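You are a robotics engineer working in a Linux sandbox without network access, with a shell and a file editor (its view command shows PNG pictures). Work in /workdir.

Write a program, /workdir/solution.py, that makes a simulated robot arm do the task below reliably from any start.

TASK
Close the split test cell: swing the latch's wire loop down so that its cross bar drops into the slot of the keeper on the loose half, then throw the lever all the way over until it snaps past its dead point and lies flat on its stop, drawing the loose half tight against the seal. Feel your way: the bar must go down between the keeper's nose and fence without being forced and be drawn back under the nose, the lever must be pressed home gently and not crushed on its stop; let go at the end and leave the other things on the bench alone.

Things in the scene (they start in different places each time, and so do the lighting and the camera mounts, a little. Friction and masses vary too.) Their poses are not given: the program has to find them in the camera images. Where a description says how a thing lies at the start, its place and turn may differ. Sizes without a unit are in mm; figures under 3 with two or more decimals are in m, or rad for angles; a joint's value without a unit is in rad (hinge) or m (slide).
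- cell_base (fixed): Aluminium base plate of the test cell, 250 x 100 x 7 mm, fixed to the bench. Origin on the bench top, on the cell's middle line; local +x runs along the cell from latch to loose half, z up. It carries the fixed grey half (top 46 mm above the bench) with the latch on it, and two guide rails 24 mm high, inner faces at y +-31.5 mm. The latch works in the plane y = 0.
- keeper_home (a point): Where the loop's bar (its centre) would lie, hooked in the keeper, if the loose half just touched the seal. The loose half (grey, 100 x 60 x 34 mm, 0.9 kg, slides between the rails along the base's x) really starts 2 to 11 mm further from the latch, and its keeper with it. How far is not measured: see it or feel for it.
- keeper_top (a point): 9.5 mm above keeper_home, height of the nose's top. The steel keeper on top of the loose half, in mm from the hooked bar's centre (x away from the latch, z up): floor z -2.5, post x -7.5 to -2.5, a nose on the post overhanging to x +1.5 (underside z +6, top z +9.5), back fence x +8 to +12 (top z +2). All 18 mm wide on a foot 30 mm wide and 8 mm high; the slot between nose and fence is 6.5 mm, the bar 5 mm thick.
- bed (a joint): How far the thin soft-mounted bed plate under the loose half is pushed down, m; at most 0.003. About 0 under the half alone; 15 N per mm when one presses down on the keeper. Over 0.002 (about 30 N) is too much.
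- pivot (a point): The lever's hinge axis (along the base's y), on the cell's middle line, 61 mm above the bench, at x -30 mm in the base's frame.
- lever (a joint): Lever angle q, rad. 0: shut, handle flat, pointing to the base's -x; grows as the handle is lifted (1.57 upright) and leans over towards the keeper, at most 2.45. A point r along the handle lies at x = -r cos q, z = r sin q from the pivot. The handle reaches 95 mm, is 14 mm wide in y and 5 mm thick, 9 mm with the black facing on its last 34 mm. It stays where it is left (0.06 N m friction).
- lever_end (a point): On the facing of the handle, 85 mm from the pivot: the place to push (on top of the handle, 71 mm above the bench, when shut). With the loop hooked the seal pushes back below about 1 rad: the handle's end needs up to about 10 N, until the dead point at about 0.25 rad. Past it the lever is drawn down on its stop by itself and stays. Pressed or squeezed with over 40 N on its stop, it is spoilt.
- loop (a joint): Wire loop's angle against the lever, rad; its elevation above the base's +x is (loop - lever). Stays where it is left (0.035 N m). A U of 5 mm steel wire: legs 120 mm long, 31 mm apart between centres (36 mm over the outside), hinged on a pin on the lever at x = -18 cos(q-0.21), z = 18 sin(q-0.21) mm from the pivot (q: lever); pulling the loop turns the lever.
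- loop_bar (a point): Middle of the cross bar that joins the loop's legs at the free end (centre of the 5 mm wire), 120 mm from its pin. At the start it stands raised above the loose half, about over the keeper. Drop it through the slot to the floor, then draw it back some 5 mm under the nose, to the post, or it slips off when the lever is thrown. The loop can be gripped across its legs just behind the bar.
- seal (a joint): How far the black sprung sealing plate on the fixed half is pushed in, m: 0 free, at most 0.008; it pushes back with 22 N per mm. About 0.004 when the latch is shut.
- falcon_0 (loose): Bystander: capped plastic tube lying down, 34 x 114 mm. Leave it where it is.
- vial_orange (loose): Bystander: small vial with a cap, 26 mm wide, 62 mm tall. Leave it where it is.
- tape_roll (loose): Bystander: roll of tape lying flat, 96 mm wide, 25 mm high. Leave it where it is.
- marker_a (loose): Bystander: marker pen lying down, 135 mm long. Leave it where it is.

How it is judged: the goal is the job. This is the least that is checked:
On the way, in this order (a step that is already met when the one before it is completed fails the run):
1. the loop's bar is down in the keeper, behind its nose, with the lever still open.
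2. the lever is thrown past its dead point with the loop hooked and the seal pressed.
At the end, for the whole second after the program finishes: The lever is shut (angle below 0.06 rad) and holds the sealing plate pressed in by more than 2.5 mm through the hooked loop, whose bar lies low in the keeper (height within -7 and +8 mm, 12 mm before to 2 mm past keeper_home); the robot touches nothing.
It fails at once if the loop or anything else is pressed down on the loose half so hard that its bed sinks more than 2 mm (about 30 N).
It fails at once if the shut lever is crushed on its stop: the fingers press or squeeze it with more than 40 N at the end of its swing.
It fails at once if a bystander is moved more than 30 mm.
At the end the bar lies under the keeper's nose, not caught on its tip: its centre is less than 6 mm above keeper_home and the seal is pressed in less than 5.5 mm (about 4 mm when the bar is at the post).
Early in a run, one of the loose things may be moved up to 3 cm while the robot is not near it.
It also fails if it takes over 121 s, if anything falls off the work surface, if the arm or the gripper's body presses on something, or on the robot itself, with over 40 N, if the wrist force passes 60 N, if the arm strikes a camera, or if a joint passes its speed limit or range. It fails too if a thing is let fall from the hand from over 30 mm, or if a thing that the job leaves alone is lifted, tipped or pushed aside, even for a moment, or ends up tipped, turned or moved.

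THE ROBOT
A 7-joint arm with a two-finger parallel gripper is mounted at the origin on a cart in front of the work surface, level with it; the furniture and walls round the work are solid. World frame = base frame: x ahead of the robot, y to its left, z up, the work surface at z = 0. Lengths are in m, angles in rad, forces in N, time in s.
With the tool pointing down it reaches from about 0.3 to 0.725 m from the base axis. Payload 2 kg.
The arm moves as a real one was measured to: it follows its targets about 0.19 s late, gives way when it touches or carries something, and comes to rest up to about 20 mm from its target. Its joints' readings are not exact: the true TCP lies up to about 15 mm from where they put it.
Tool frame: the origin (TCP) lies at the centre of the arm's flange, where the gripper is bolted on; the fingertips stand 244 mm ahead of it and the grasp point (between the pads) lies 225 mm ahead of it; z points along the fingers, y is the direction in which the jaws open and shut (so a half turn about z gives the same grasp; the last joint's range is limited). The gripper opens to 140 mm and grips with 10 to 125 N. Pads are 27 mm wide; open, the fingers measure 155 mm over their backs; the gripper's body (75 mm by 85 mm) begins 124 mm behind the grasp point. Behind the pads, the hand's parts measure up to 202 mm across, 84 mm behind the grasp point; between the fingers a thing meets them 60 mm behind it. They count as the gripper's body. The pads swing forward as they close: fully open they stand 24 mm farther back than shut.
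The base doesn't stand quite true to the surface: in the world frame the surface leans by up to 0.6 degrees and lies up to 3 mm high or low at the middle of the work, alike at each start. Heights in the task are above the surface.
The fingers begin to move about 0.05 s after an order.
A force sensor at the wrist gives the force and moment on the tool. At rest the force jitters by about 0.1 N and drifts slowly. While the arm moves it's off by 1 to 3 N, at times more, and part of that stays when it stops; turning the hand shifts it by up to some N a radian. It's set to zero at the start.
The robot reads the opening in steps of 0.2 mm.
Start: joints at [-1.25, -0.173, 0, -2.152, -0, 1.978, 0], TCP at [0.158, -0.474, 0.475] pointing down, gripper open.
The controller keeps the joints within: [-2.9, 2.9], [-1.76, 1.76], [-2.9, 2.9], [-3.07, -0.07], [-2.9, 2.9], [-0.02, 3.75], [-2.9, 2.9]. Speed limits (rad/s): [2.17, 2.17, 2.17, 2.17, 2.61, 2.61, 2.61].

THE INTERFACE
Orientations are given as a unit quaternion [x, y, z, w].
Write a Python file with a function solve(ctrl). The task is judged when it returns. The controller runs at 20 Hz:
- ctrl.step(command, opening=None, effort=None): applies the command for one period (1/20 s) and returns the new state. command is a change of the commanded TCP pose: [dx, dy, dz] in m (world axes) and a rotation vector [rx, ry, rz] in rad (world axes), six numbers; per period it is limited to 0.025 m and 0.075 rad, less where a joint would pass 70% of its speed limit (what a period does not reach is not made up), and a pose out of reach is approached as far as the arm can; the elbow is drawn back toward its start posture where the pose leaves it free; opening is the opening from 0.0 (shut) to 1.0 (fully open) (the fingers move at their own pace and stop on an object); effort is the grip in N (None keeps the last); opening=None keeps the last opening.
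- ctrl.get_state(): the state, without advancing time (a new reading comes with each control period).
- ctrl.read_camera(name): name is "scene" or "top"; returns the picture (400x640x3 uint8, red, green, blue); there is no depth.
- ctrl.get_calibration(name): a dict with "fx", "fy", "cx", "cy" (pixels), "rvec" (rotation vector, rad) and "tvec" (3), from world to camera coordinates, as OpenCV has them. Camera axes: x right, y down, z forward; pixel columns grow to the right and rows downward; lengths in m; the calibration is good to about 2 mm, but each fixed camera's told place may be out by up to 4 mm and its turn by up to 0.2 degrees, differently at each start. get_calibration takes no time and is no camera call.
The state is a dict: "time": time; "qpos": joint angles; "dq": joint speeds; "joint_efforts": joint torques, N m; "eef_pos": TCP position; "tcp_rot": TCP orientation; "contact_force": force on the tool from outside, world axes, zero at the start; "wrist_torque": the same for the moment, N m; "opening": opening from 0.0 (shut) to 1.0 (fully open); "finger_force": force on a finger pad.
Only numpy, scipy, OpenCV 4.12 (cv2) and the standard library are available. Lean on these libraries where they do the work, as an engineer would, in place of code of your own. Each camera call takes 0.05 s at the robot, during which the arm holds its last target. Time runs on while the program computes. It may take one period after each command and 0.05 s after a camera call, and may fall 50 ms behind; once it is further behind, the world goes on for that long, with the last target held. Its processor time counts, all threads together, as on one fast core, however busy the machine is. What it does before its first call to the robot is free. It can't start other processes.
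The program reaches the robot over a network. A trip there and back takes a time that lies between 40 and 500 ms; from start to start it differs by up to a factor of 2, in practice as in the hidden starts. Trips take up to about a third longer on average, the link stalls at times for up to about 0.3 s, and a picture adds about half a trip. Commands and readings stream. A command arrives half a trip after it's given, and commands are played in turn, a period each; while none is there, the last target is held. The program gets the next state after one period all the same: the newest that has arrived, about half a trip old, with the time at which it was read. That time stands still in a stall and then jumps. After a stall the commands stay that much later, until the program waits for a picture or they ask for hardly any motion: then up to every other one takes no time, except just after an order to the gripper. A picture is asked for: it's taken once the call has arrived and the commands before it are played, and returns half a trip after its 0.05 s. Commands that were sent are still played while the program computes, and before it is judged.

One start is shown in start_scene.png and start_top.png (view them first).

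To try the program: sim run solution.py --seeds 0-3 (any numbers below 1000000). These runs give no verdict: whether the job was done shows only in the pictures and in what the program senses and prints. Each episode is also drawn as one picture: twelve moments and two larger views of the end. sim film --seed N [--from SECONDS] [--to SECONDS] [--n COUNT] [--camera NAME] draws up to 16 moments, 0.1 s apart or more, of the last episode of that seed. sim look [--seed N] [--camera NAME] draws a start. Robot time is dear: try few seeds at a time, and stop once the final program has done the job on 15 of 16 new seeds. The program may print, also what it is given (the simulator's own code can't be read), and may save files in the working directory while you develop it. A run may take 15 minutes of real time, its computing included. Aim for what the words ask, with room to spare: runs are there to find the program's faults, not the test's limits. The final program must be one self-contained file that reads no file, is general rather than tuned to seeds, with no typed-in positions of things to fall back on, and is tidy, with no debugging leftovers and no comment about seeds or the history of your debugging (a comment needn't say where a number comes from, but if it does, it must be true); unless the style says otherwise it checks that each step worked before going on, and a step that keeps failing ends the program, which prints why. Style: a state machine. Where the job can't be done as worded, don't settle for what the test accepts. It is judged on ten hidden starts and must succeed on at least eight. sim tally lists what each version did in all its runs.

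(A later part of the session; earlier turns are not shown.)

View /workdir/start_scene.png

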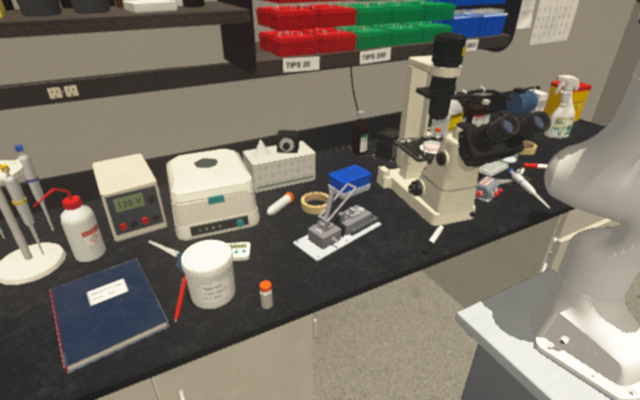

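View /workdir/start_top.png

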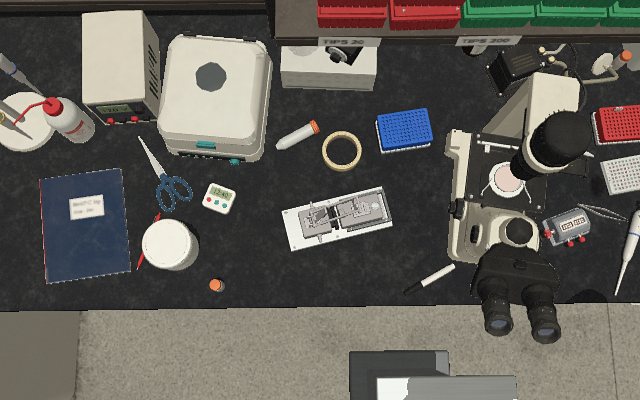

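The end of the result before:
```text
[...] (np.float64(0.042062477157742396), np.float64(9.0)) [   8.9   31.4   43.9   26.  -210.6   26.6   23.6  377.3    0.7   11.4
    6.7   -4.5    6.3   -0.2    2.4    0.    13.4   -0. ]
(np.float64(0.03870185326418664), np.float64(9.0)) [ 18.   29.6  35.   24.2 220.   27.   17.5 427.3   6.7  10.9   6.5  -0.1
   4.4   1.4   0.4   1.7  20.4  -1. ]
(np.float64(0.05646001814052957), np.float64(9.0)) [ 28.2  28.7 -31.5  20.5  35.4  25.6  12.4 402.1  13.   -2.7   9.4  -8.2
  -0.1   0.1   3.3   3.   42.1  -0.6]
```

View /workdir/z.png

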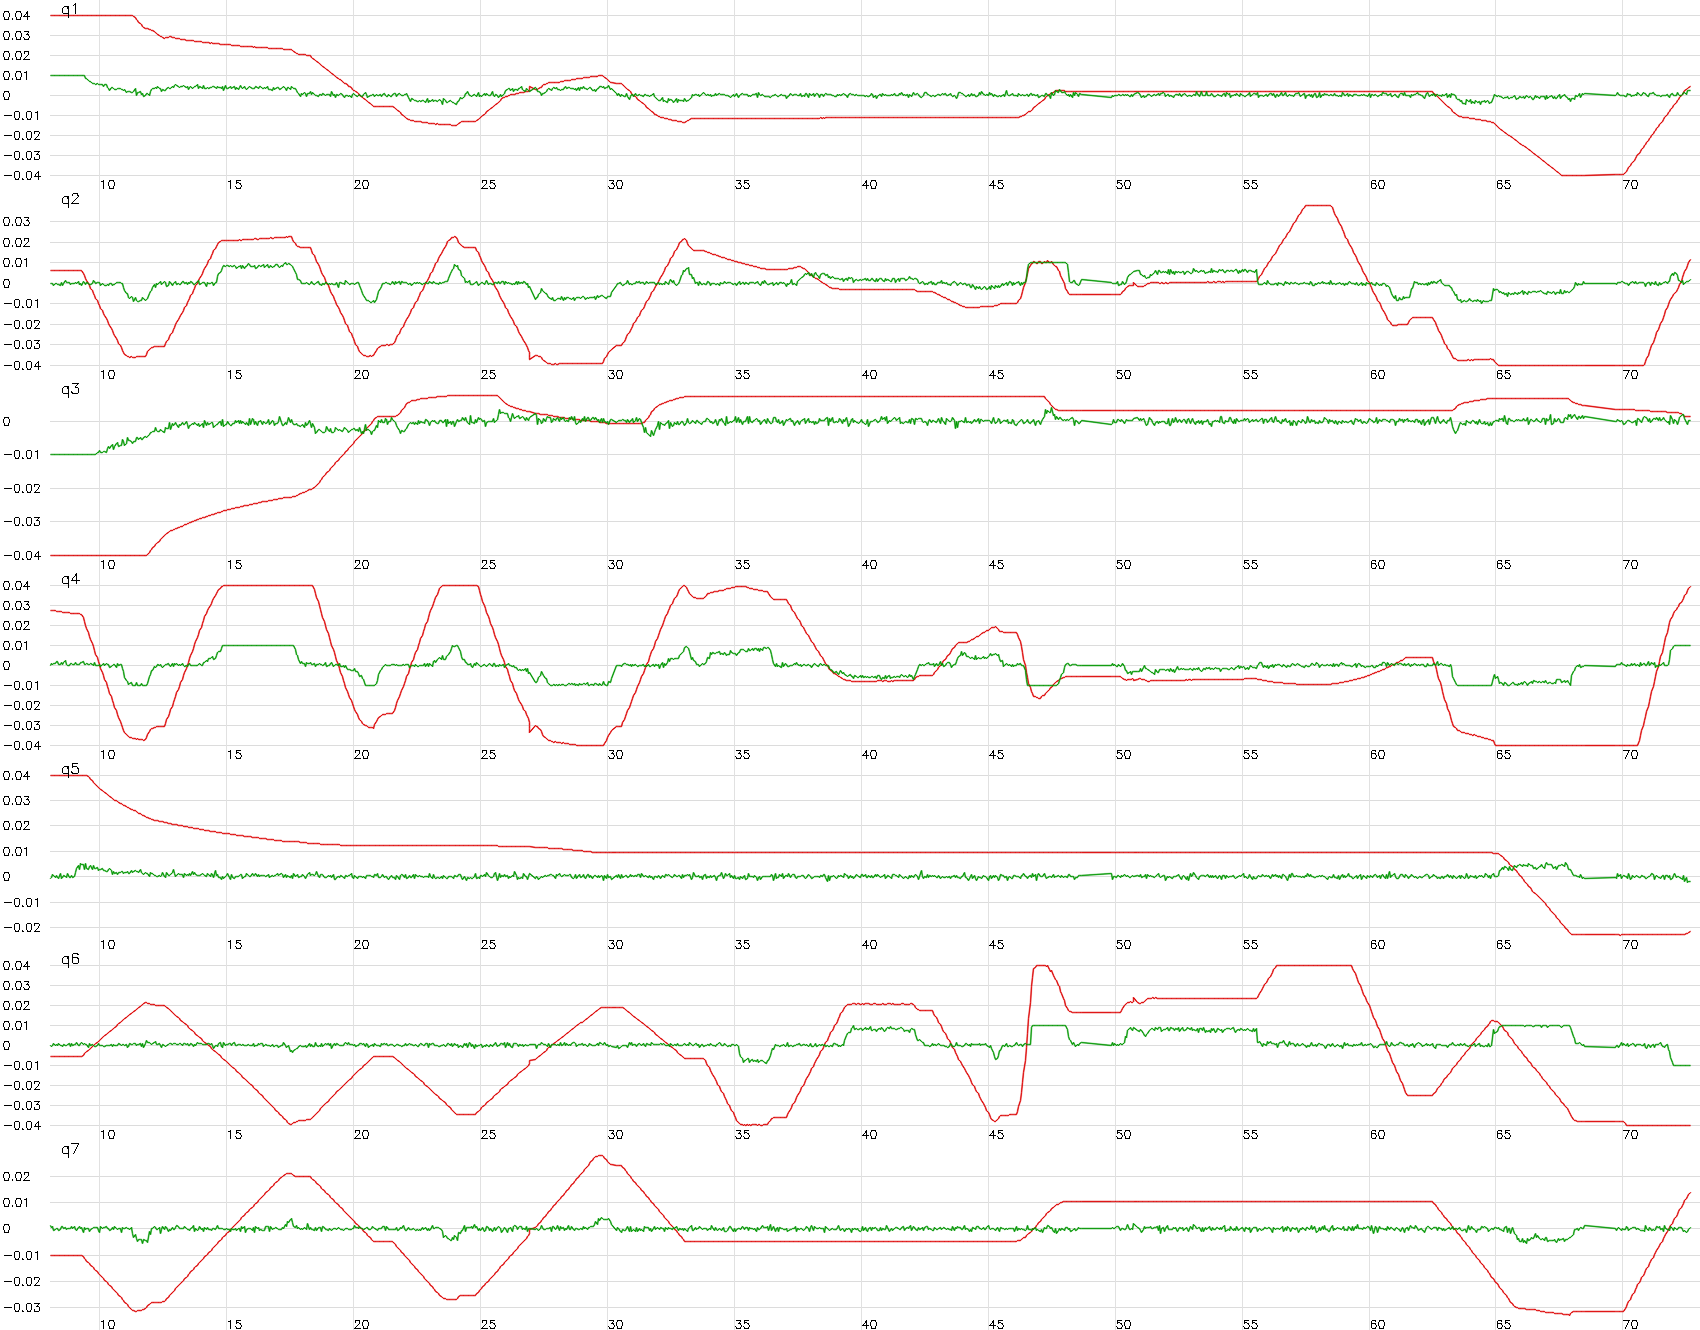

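```bash
cd /workdir; cat > part_vision.py <<'E'
import cv2
import numpy as np
from scipy.spatial.transform import Rotation

MM = 1e-3
X, Y, Z = np.eye(3)

# ---- The cell, in its base's frame (m). Sizes the task does not give are read from pictures. ----
PLATE_X, PLATE_Y, PLATE_TOP = (-100 * MM, 150 * MM), 50 * MM, 7 * MM
HALF_Y, HALF_TOP = 30 * MM, 46 * MM
FIXED_X = (-62 * MM, 4 * MM)
LOOSE_X = (21 * MM, 121 * MM)             # with the loose half just touching the seal
DISC_X, DISC_RADIUS = 107 * MM, 8 * MM    # bright disc on the loose half, likewise
PIVOT = np.array([-30, 0, 61]) * MM
HOME = np.array([76.4, 0, 56.5]) * MM     # the hooked bar's centre, likewise
CRANK, CRANK_PHASE = 18 * MM, 0.21
LOOP_LENGTH, LEG_Y, WIRE_RADIUS = 120 * MM, 15.5 * MM, 2.5 * MM
HANDLE_LENGTH, HANDLE_Y = 95 * MM, 7 * MM
HANDLE_STEEL, HANDLE_FACE = 3.5 * MM, 10 * MM   # over the handle's line: mid-steel, facing's top


class StepFailed(Exception):
    """A step's check did not pass; the message says why."""


def xz(x, z):
    return np.multiply.outer(x, X) + np.multiply.outer(z, Z)


def on_lever(q, along, above=0.0):
    return PIVOT + xz(above * np.sin(q) - along * np.cos(q), along * np.sin(q) + above * np.cos(q))


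def pin_at(q):
    return on_lever(q - CRANK_PHASE, CRANK)


def bar_at(q, elevation):
    return pin_at(q) + LOOP_LENGTH * xz(np.cos(elevation), np.sin(elevation))


class Frame:
    """The cell's base frame in the world."""

    def __init__(self, origin, yaw):
        self.origin, self.yaw = np.array(origin, float), yaw
        self.rot = Rotation.from_euler("z", yaw).as_matrix()

    def to_world(self, points):
        return points @ self.rot.T + self.origin

    def to_cell(self, points):
        return (points - self.origin) @ self.rot


class View:
    """A picture with its calibration."""

    def __init__(self, image, calibration):
        self.image = image.astype(np.float32)
        self.grey = self.image.mean(axis=2)
        self.rot = cv2.Rodrigues(np.asarray(calibration["rvec"], float))[0]
        self.tvec = np.asarray(calibration["tvec"], float)
        self.focal = np.array([calibration["fx"], calibration["fy"]])
        self.centre = np.array([calibration["cx"], calibration["cy"]])

    def project(self, points):
        local = points @ self.rot.T + self.tvec
        return local[..., :2] / local[..., 2:] * self.focal + self.centre

    def onto_plane(self, pixels, height):
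        eye = -self.rot.T @ self.tvec
        rays = np.c_[(pixels - self.centre) / self.focal, np.ones(len(pixels))] @ self.rot
        return eye + rays * (height - eye[2]) / rays[:, 2:]

    def sample(self, pixels, colour=False):
        grid = pixels.reshape(-1, pixels.shape[-2], 2).astype(np.float32)
        values = cv2.remap(self.image if colour else self.grey, grid, None, cv2.INTER_LINEAR)
        return values.reshape(pixels.shape[:-1] + ((3,) if colour else ()))

    def step_across(self, points, across):
        """How much darker the picture gets across the given world points."""
        return self.sample(self.project(points - across)) - self.sample(self.project(points + across))

    def ridge(self, start, end, flank, count):
        """How well segments (world end points) stand out from both flanks, `flank` pixels away."""
        a, b = self.project(start)[..., None, :], self.project(end)[..., None, :]
        line = a + (b - a) * np.linspace(0, 1, count)[:, None]
        side = flank * (b - a)[..., ::-1] * [1, -1] / np.linalg.norm(b - a, axis=-1, keepdims=True)
        middle = self.sample(line, colour=True)
        left, right = (middle - self.sample(line + s * side, colour=True) for s in (1, -1))
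        return np.sqrt(np.sqrt(np.maximum((left * right).mean(axis=-1), 0))).mean(axis=-1)


def outline_plate(top):
    """Rough base frame from the bright outline that is closest to the plate's size."""
    size = np.array([PLATE_X[1] - PLATE_X[0], 2 * PLATE_Y])
    best = (np.inf,)
    for level in (80, 100, 125, 150):
        mask = cv2.morphologyEx(np.uint8(top.grey > level), cv2.MORPH_CLOSE, np.ones((3, 3)))
        for contour in cv2.findContours(mask, cv2.RETR_LIST, cv2.CHAIN_APPROX_NONE)[0]:
            if len(contour) > 100:
                points = top.onto_plane(contour[:, 0], PLATE_TOP)[:, :2]
                centre, sides, angle = cv2.minAreaRect(np.float32(points / MM))
                misfit = np.abs(np.sort(sides)[::-1] * MM - size).sum()
                yaw = np.radians(angle if sides[0] > sides[1] else angle + 90)
                best = min(best, (misfit, centre, yaw))
    if best[0] > 20 * MM:
        raise StepFailed("no base plate in the top picture")
    middle = Frame(np.append(best[1], 0) * MM, best[2])
    end = np.linspace([0.115, -0.035, PLATE_TOP], [0.115, 0.035, PLATE_TOP], 30)
    ahead, behind = (top.sample(top.project(middle.to_world(end * [s, 1, 1]))).mean() for s in (1, -1))
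    turned = Frame(middle.origin, middle.yaw - np.pi * (ahead > behind))   # the bare end is -x
    return Frame(turned.to_world(-np.mean(PLATE_X) * X), turned.yaw)


def plate_edges():
    """Points and outward normals of the plate's two long edges and its bare end."""
    (x0, x1), y, z, inset = PLATE_X, PLATE_Y, PLATE_TOP, 6 * MM
    return [(np.linspace([x0 + inset, y, z], [x1 - inset, y, z], 100), Y),
            (np.linspace([x0 + inset, -y, z], [x1 - inset, -y, z], 100), -Y),
            (np.linspace([x0, inset - y, z], [x0, y - inset, z], 40), -X)]


def find_base(top):
    """Base frame, fitted to the plate's edges."""
    frame = outline_plate(top)
    reach = np.linspace(-6 * MM, 6 * MM, 49)
    for _ in range(3):
        fits = []
        for points, normal in plate_edges():
            across = frame.to_world(points[:, None] + reach[:, None] * normal)
            weight = np.maximum(top.step_across(across, frame.rot @ normal * 0.5 * MM), 0) ** 2 + 1e-6
            fits.append((points[:, 0], weight @ reach / weight.sum(axis=1)))
        left, right = (np.polyfit(x, out, 1) for x, out in fits[:2])
        turn, shift = (left - right) / 2
        frame = Frame(frame.to_world(np.array([-np.median(fits[2][1]), shift, 0])), frame.yaw + turn)
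    return frame


def align_scene(scene, frame):
    """Take out the two cameras' disagreement by shifting the scene view onto the plate."""
    (x0, x1), y, z = PLATE_X, PLATE_Y, PLATE_TOP
    _, near, end = plate_edges()
    far = (np.linspace([x0 + 3 * MM, y, z], [x0 + 20 * MM, y, z], 15), Y)
    shifts = np.mgrid[-7:7.1:0.25, -7:7.1:0.25].reshape(2, -1).T[:, None]
    score = 0
    for points, normal in (near, end, far):
        inner, outer = (scene.project(frame.to_world(points + s * normal * 2 * MM)) for s in (-1, 1))
        score = score + (scene.sample(inner + shifts) - scene.sample(outer + shifts)).sum(axis=1)
    scene.centre = scene.centre + shifts[np.argmax(score), 0]


def find_gap(top, frame):
    """How far the loose half stands from the seal, from the rim of its bright disc."""
    gaps = np.arange(-8, 15, 0.1) * MM
    angles = np.linspace(0, 2 * np.pi, 48, endpoint=False)
    outward = np.c_[np.cos(angles), np.sin(angles), 0 * angles]
    rim = xz(DISC_X + gaps, HALF_TOP + MM)[:, None] + DISC_RADIUS * outward
    contrast = top.step_across(frame.to_world(rim), outward @ frame.rot.T * 1.5 * MM)
    score = (np.sign(contrast) * np.sqrt(np.abs(contrast))).mean(axis=1)
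    return gaps[np.argmax(score)], score.max()


def find_latch(top, scene, frame, levers, elevations):
    """The lever angle and loop elevation, among those offered, that fit both pictures best."""
    world = frame.to_world
    root, tip = (on_lever(levers, r, HANDLE_STEEL) for r in (35 * MM, HANDLE_LENGTH))
    handle = (scene.ridge(world(root), world(tip), 3.2, 20)
              + 0.5 * top.ridge(world(tip - 0.7 * HANDLE_Y * Y), world(tip + 0.7 * HANDLE_Y * Y), 2.0, 5))
    q, elevation = np.meshgrid(levers, elevations, indexing="ij")
    pin, bar, side = pin_at(q), bar_at(q, elevation), LEG_Y * Y
    loop = 0
    for view in (top, scene):
        for start, end, count in ((pin - side, bar - side, 24), (pin + side, bar + side, 24),
                                  (bar - side, bar + side, 8)):
            loop = loop + view.ridge(world(start), world(end), 2.2, count) / 6
    score = 2 * loop + handle[:, None]
    i, j = np.unravel_index(np.argmax(score), score.shape)
    return levers[i], elevations[j], loop[i, j]
E
cat > tv.py <<'E'
from part_vision import *
import pickle,glob,time,sys
def overlay(top,sc,fr,gap,q,el):
    o=[]
    for v in (top,sc):
        c=v.project(fr.to_world(np.array([.025,0,.07])));k=7;x0,y0=int(c[0]-64),int(c[1]-38)
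        im=cv2.resize(v.image[y0:y0+76,x0:x0+128,::-1].astype('u1'),None,fx=k,fy=k,interpolation=cv2.INTER_CUBIC)
        def L(P,col,cl=False): cv2.polylines(im,[((v.project(fr.to_world(np.array(P)))-[x0,y0]+.5)*k-.5).astype('i4')],cl,col,1,cv2.LINE_AA)
        def B(xs,y,z,col): L([[xs[0],-y,z],[xs[1],-y,z],[xs[1],y,z],[xs[0],y,z]],col,True)
        B(PLATE_X,PLATE_Y,PLATE_TOP,(0,0,255));B(FIXED_X,.03,.046,(0,255,0));B(np.array(LOOSE_X)+gap,.03,.046,(0,255,0))
        B(np.array([-.0075,.0015])+HOME[0]+gap,.009,.066,(255,0,255))
        a=np.linspace(0,6.3,30);L(np.c_[DISC_X+gap+DISC_RADIUS*np.cos(a),DISC_RADIUS*np.sin(a),a*0+.047],(255,0,0))
        p,b=pin_at(q),bar_at(q,el);s=LEG_Y*Y;L([p-s,b-s,b+s,p+s],(0,0,255),True)
        r,t=on_lever(q,.02,HANDLE_STEEL),on_lever(q,.095,HANDLE_STEEL);s=.007*Y;L([r-s,t-s,t+s,r+s],(0,255,255),True)
        o.append(im)
    return np.hstack(o)
if __name__=='__main__':
  out=[]
  for f in sorted(glob.glob('data/g_*')):
    d=pickle.load(open(f,'rb'))
    for k in range(2):
        t0=time.process_time()
        top=View(d['top'][k],d['top_cal']);sc=View(d['scene'][k],d['scene_cal']);fr=find_base(top);c0=sc.centre.copy();align_scene(sc,fr);gap,gs=find_gap(top,fr)
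        q,el,s=find_latch(top,sc,fr,np.arange(1.3,2.46,.02),np.arange(.1,1.3,.012))
        print(fr.origin.round(4),round(fr.yaw,3),sc.centre-c0,'gap %.1f (%.1f) q %.2f el %.3f (%.1f) t %.2f'%(gap*1e3,gs,q,el,s,time.process_time()-t0))
    out.append(overlay(top,sc,fr,gap,q,el))
  cv2.imwrite('z.png',np.vstack(out[:4]));cv2.imwrite('z2.png',np.vstack(out[4:8]))
E
python3 tv.py
```

View /workdir/z.png

View /workdir/z2.png

```text
[0.5087 0.1826 0.    ] -1.259 [0.5 0.5] gap 6.0 (7.6) q 1.82 el 0.484 (4.5) t 0.46
[0.5087 0.1826 0.    ] -1.259 [0.5 0.5] gap 6.0 (7.6) q 1.82 el 0.484 (4.5) t 0.40
[0.5535 0.2299 0.    ] -1.913 [1.5 2.5] gap 11.0 (6.5) q 1.82 el 0.760 (5.6) t 0.34
[0.5535 0.2299 0.    ] -1.913 [1.5 2.5] gap 11.0 (6.5) q 1.82 el 0.760 (5.6) t 0.33
[0.5621 0.2153 0.    ] -1.514 [-1.75  0.5 ] gap 2.8 (3.4) q 1.86 el 0.460 (4.4) t 0.31
[0.5621 0.2153 0.    ] -1.514 [-1.75  0.5 ] gap 2.9 (3.4) q 1.86 el 0.460 (4.5) t 0.32
[0.4883 0.3001 0.    ] -1.859 [-0.5   3.75] gap 10.7 (7.2) q 2.20 el 0.856 (5.6) t 0.33
[0.4883 0.3001 0.    ] -1.859 [-0.5   3.75] gap 10.7 (7.1) q 2.20 el 0.856 (5.6) t 0.31
[0.448  0.2564 0.    ] -1.869 [-1.  0.] gap 8.6 (5.0) q 1.90 el 0.568 (6.1) t 0.32
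[0.448  0.2564 0.    ] -1.869 [-1.  0.] gap 8.5 (5.0) q 1.90 el 0.568 (6.0) t 0.32
[0.5433 0.2005 0.    ] -1.724 [-1.5   0.25] gap 4.0 (5.9) q 2.00 el 0.988 (4.6) t 0.37
[0.5433 0.2005 0.    ] -1.724 [-1.5   0.25] gap 4.0 (5.9) q 2.00 el 0.988 (4.6) t 0.36
[0.5159 0.1928 0.    ] -1.763 [0.75 2.5 ] gap 4.9 (4.5) q 1.90 el 0.568 (4.8) t 0.33
[0.5159 0.1928 0.    ] -1.763 [0.75 2.5 ] gap 4.6 (4.5) q 1.90 el 0.568 (4.8) t 0.32
[0.5086 0.27   0.    ] -1.658 [-1.25  0.5 ] gap 12.8 (5.4) q 1.86 el 0.496 (5.2) t 0.31
[0.5086 0.27   0.    ] -1.658 [-1.25  0.5 ] gap 13.0 (5.4) q 1.86 el 0.496 (5.2) t 0.34
```

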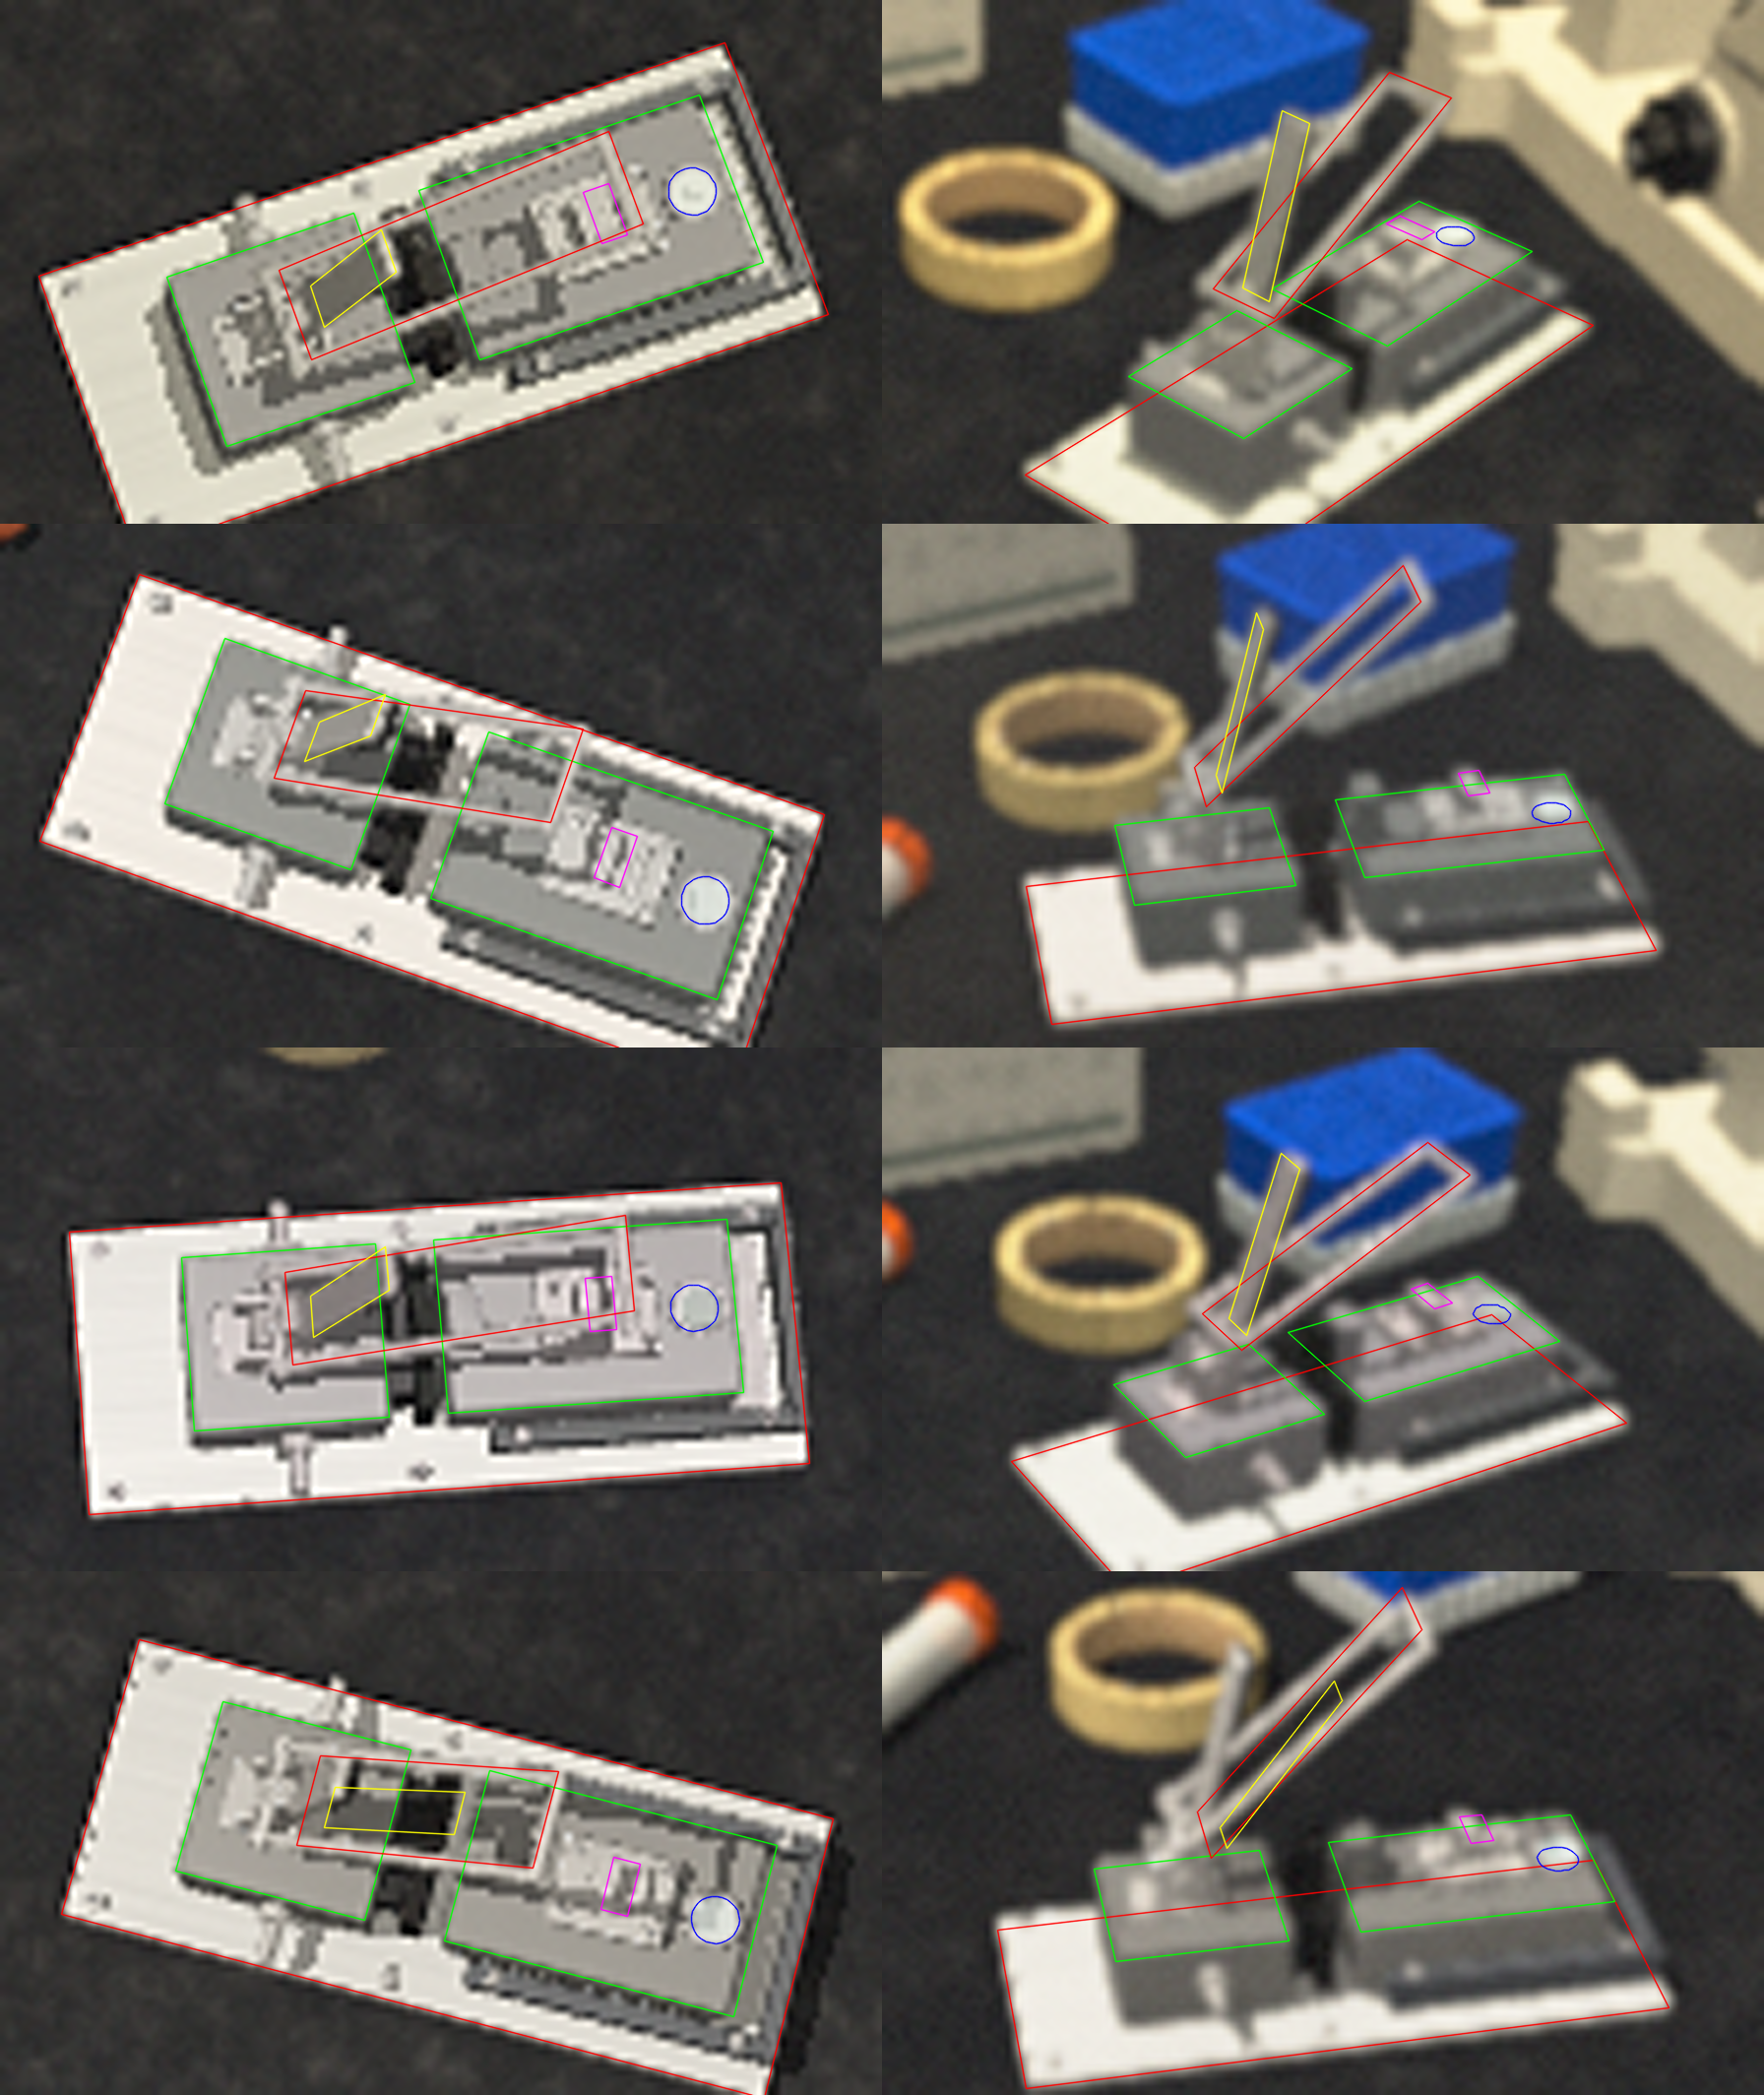

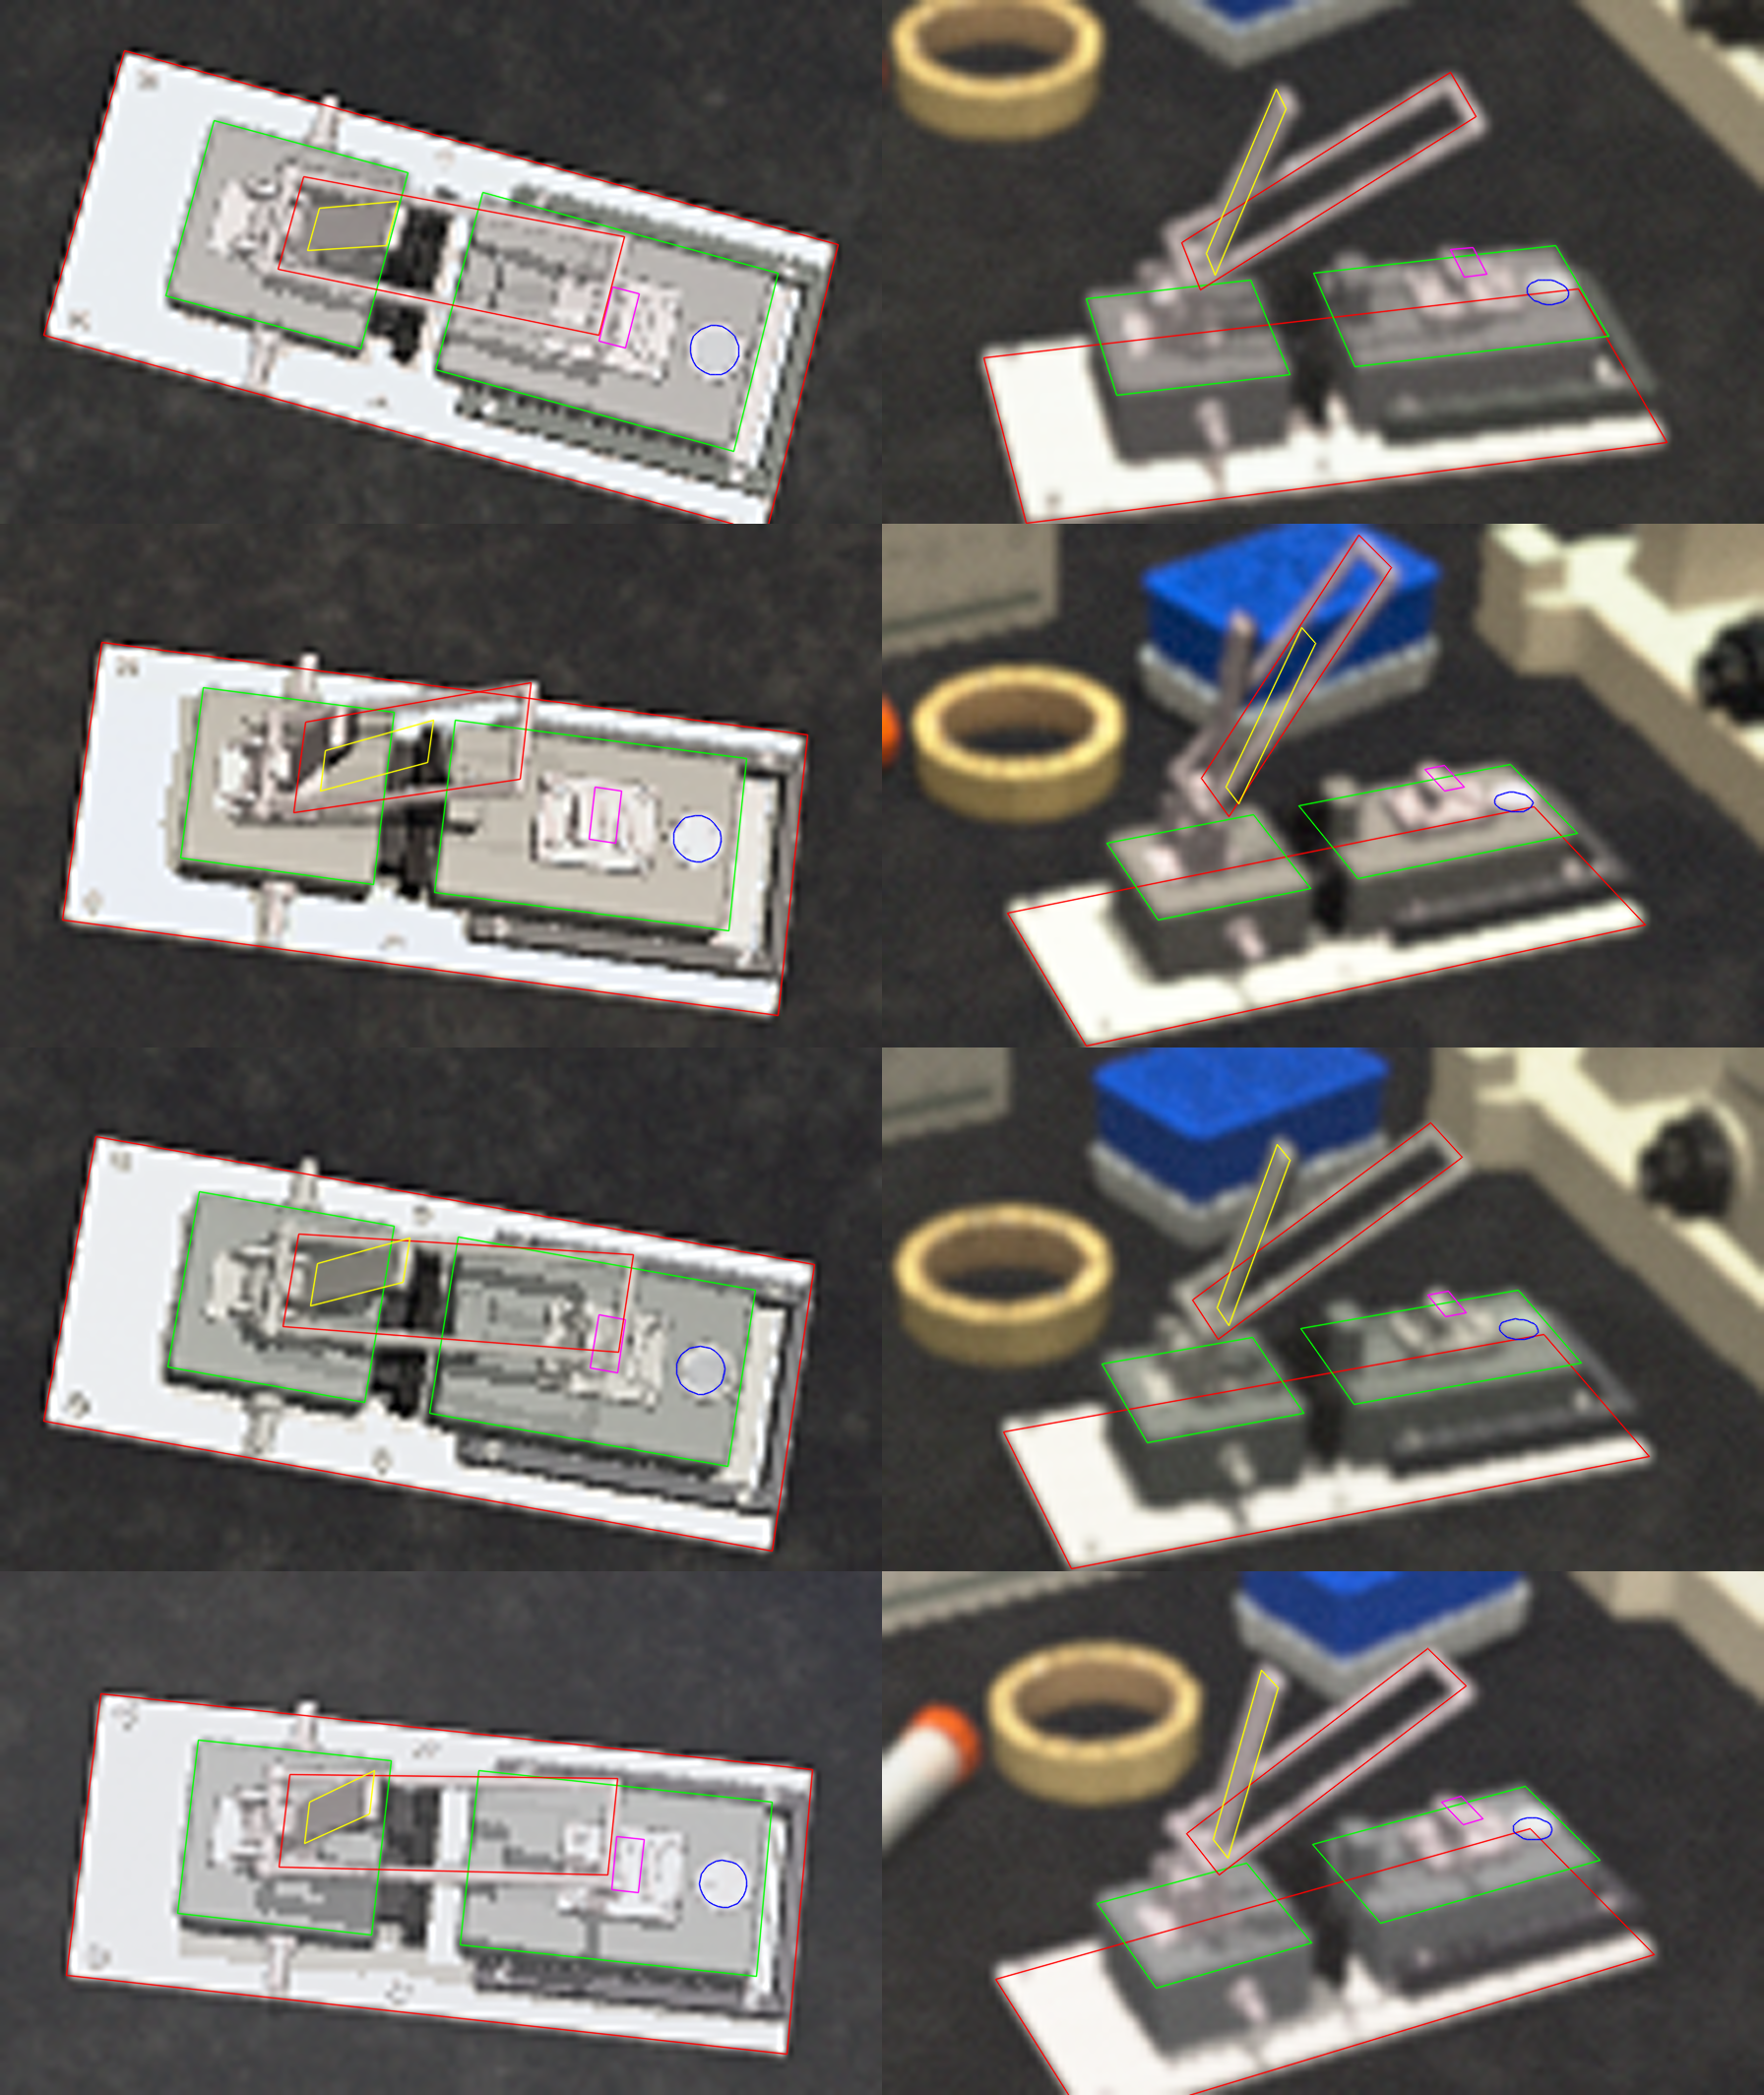

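```bash
cd /workdir; cat > fitgeo.py <<'E'
import part_vision as V
from part_vision import *
import pickle,glob
from scipy.optimize import minimize
init=[(1.9,.48),(1.9,.72),(1.93,.46),(1.75,.78),(1.97,.55),(1.72,.88),(1.97,.55),(1.92,.48)]
for f,(q0,e0) in zip(sorted(glob.glob('data/g_*')),init):
    d=pickle.load(open(f,'rb'))
    top=View(np.mean(d['top'],0),d['top_cal']);sc=View(np.mean(d['scene'],0),d['scene_cal']);fr=find_base(top);align_scene(sc,fr);w=fr.to_world
    def sl(x):
        pin=xz(x[0]*MM,x[1]*MM);bar=pin+x[3]*MM*xz(np.cos(x[2]/100),np.sin(x[2]/100));s=LEG_Y*Y
        return -sum(v.ridge(w(a)[None],w(b)[None],2.2,n)[0] for v in(top,sc) for a,b,n in((pin-s,bar-s,40),(pin+s,bar+s,40),(bar-s,bar+s,12),(pin-s,pin+s,12)))
    p=pin_at(q0)*1e3
    r=min((minimize(sl,[p[0]-4+a,p[2]+b,e0*100,120],method='Powell') for a in(-2,0,2) for b in(-2,2)),key=lambda r:r.fun)
    def sh(x):
        a=xz(x[0]*MM,.095);b=xz(x[1]*MM,x[2]*MM)
        return -(sc.ridge(w(a)[None],w(b)[None],3.2,30)[0]+.5*top.ridge(w(b-.005*Y)[None],w(b+.005*Y)[None],2,5)[0])
    t=on_lever(q0,.095,.0035)*1e3;a=on_lever(q0,.035,.0035)*1e3
    g=np.mgrid[-9:5:.5,-12:8:.5].reshape(2,-1).T;sco=[sh([a[0]+u,t[0]+v,t[2]]) for u,v in g];u,v=g[np.argmin(sco)]
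    A,B=a[0]+u,t[0]+v;q=np.pi/2+np.arctan2(B-A,t[2]-95)
    # edges along x in top view
    xs=np.arange(-70,140,.25)*MM;prof=sum(top.sample(top.project(w(xz(xs,.046+0*xs)+y*Y)))for y in np.r_[-.027:-.019:.001,.022:.027:.001])/13
    gr=np.abs(np.gradient(prof));pk=lambda lo,hi:round(xs[(xs>lo*MM)&(xs<hi*MM)][np.argmax(gr[(xs>lo*MM)&(xs<hi*MM)])]*1e3,1)
    gap=find_gap(top,fr)[0]*1e3
    print('pin',r.x.round(1),'handle',round(A,1),round(B,1),'q %.2f'%q,'line x at z61 %.1f'%(A-(B-A)/(t[2]-95)*34),'pivot from pin %.1f'%(r.x[0]+18*np.cos(q-.21)),'| fixed',pk(-68,-55),pk(0,9),'loose',pk(18+gap,25+gap)-gap,pk(117+gap,125+gap)-gap)
E
python3 fitgeo.py
```

```text
pin [-32.8  82.6  43.3 118.8] handle -18.4 -3.5 q 1.84 line x at z61 -27.6 pivot from pin -33.8 | fixed -62.2 1.8 loose 21.20000000000005 124.20000000000005
pin [-32.8  83.8  71.1 120. ] handle -23.4 -3.5 q 1.92 line x at z61 -35.7 pivot from pin -35.2 | fixed -63.0 4.0 loose 20.200000000000067 122.50000000000007
pin [-32.   81.3  43.4 119.2] handle -22.9 1.2 q 1.99 line x at z61 -38.2 pivot from pin -35.8 | fixed -64.0 2.8 loose 22.30000000000004 119.10000000000004
pin [-34.4  82.2  72.3 121.8] handle -26.3 -6.1 q 1.90 line x at z61 -38.0 pivot from pin -36.6 | fixed -63.0 4.2 loose 18.200000000000067 117.20000000000006
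pin [-29.   79.4  54.4 119.3] handle -20.2 5.1 q 2.02 line x at z61 -36.7 pivot from pin -33.3 | fixed -63.2 2.8 loose 19.300000000000058 120.50000000000006
pin [-34.6  84.7  88.7 118.6] handle -30.3 -16.9 q 1.79 line x at z61 -38.0 pivot from pin -34.8 | fixed -61.0 2.3 loose 21.000000000000043 117.20000000000005
pin [-30.5  83.6  49.4 117.9] handle -20.2 3.6 q 2.00 line x at z61 -35.7 pivot from pin -34.4 | fixed -64.2 4.2 loose 20.000000000000043 121.30000000000004
pin [-29.   82.6  45.7 116.9] handle -22.2 0.8 q 1.97 line x at z61 -36.7 pivot from pin -32.4 | fixed -63.5 1.0 loose 18.900000000000077 124.90000000000008
```

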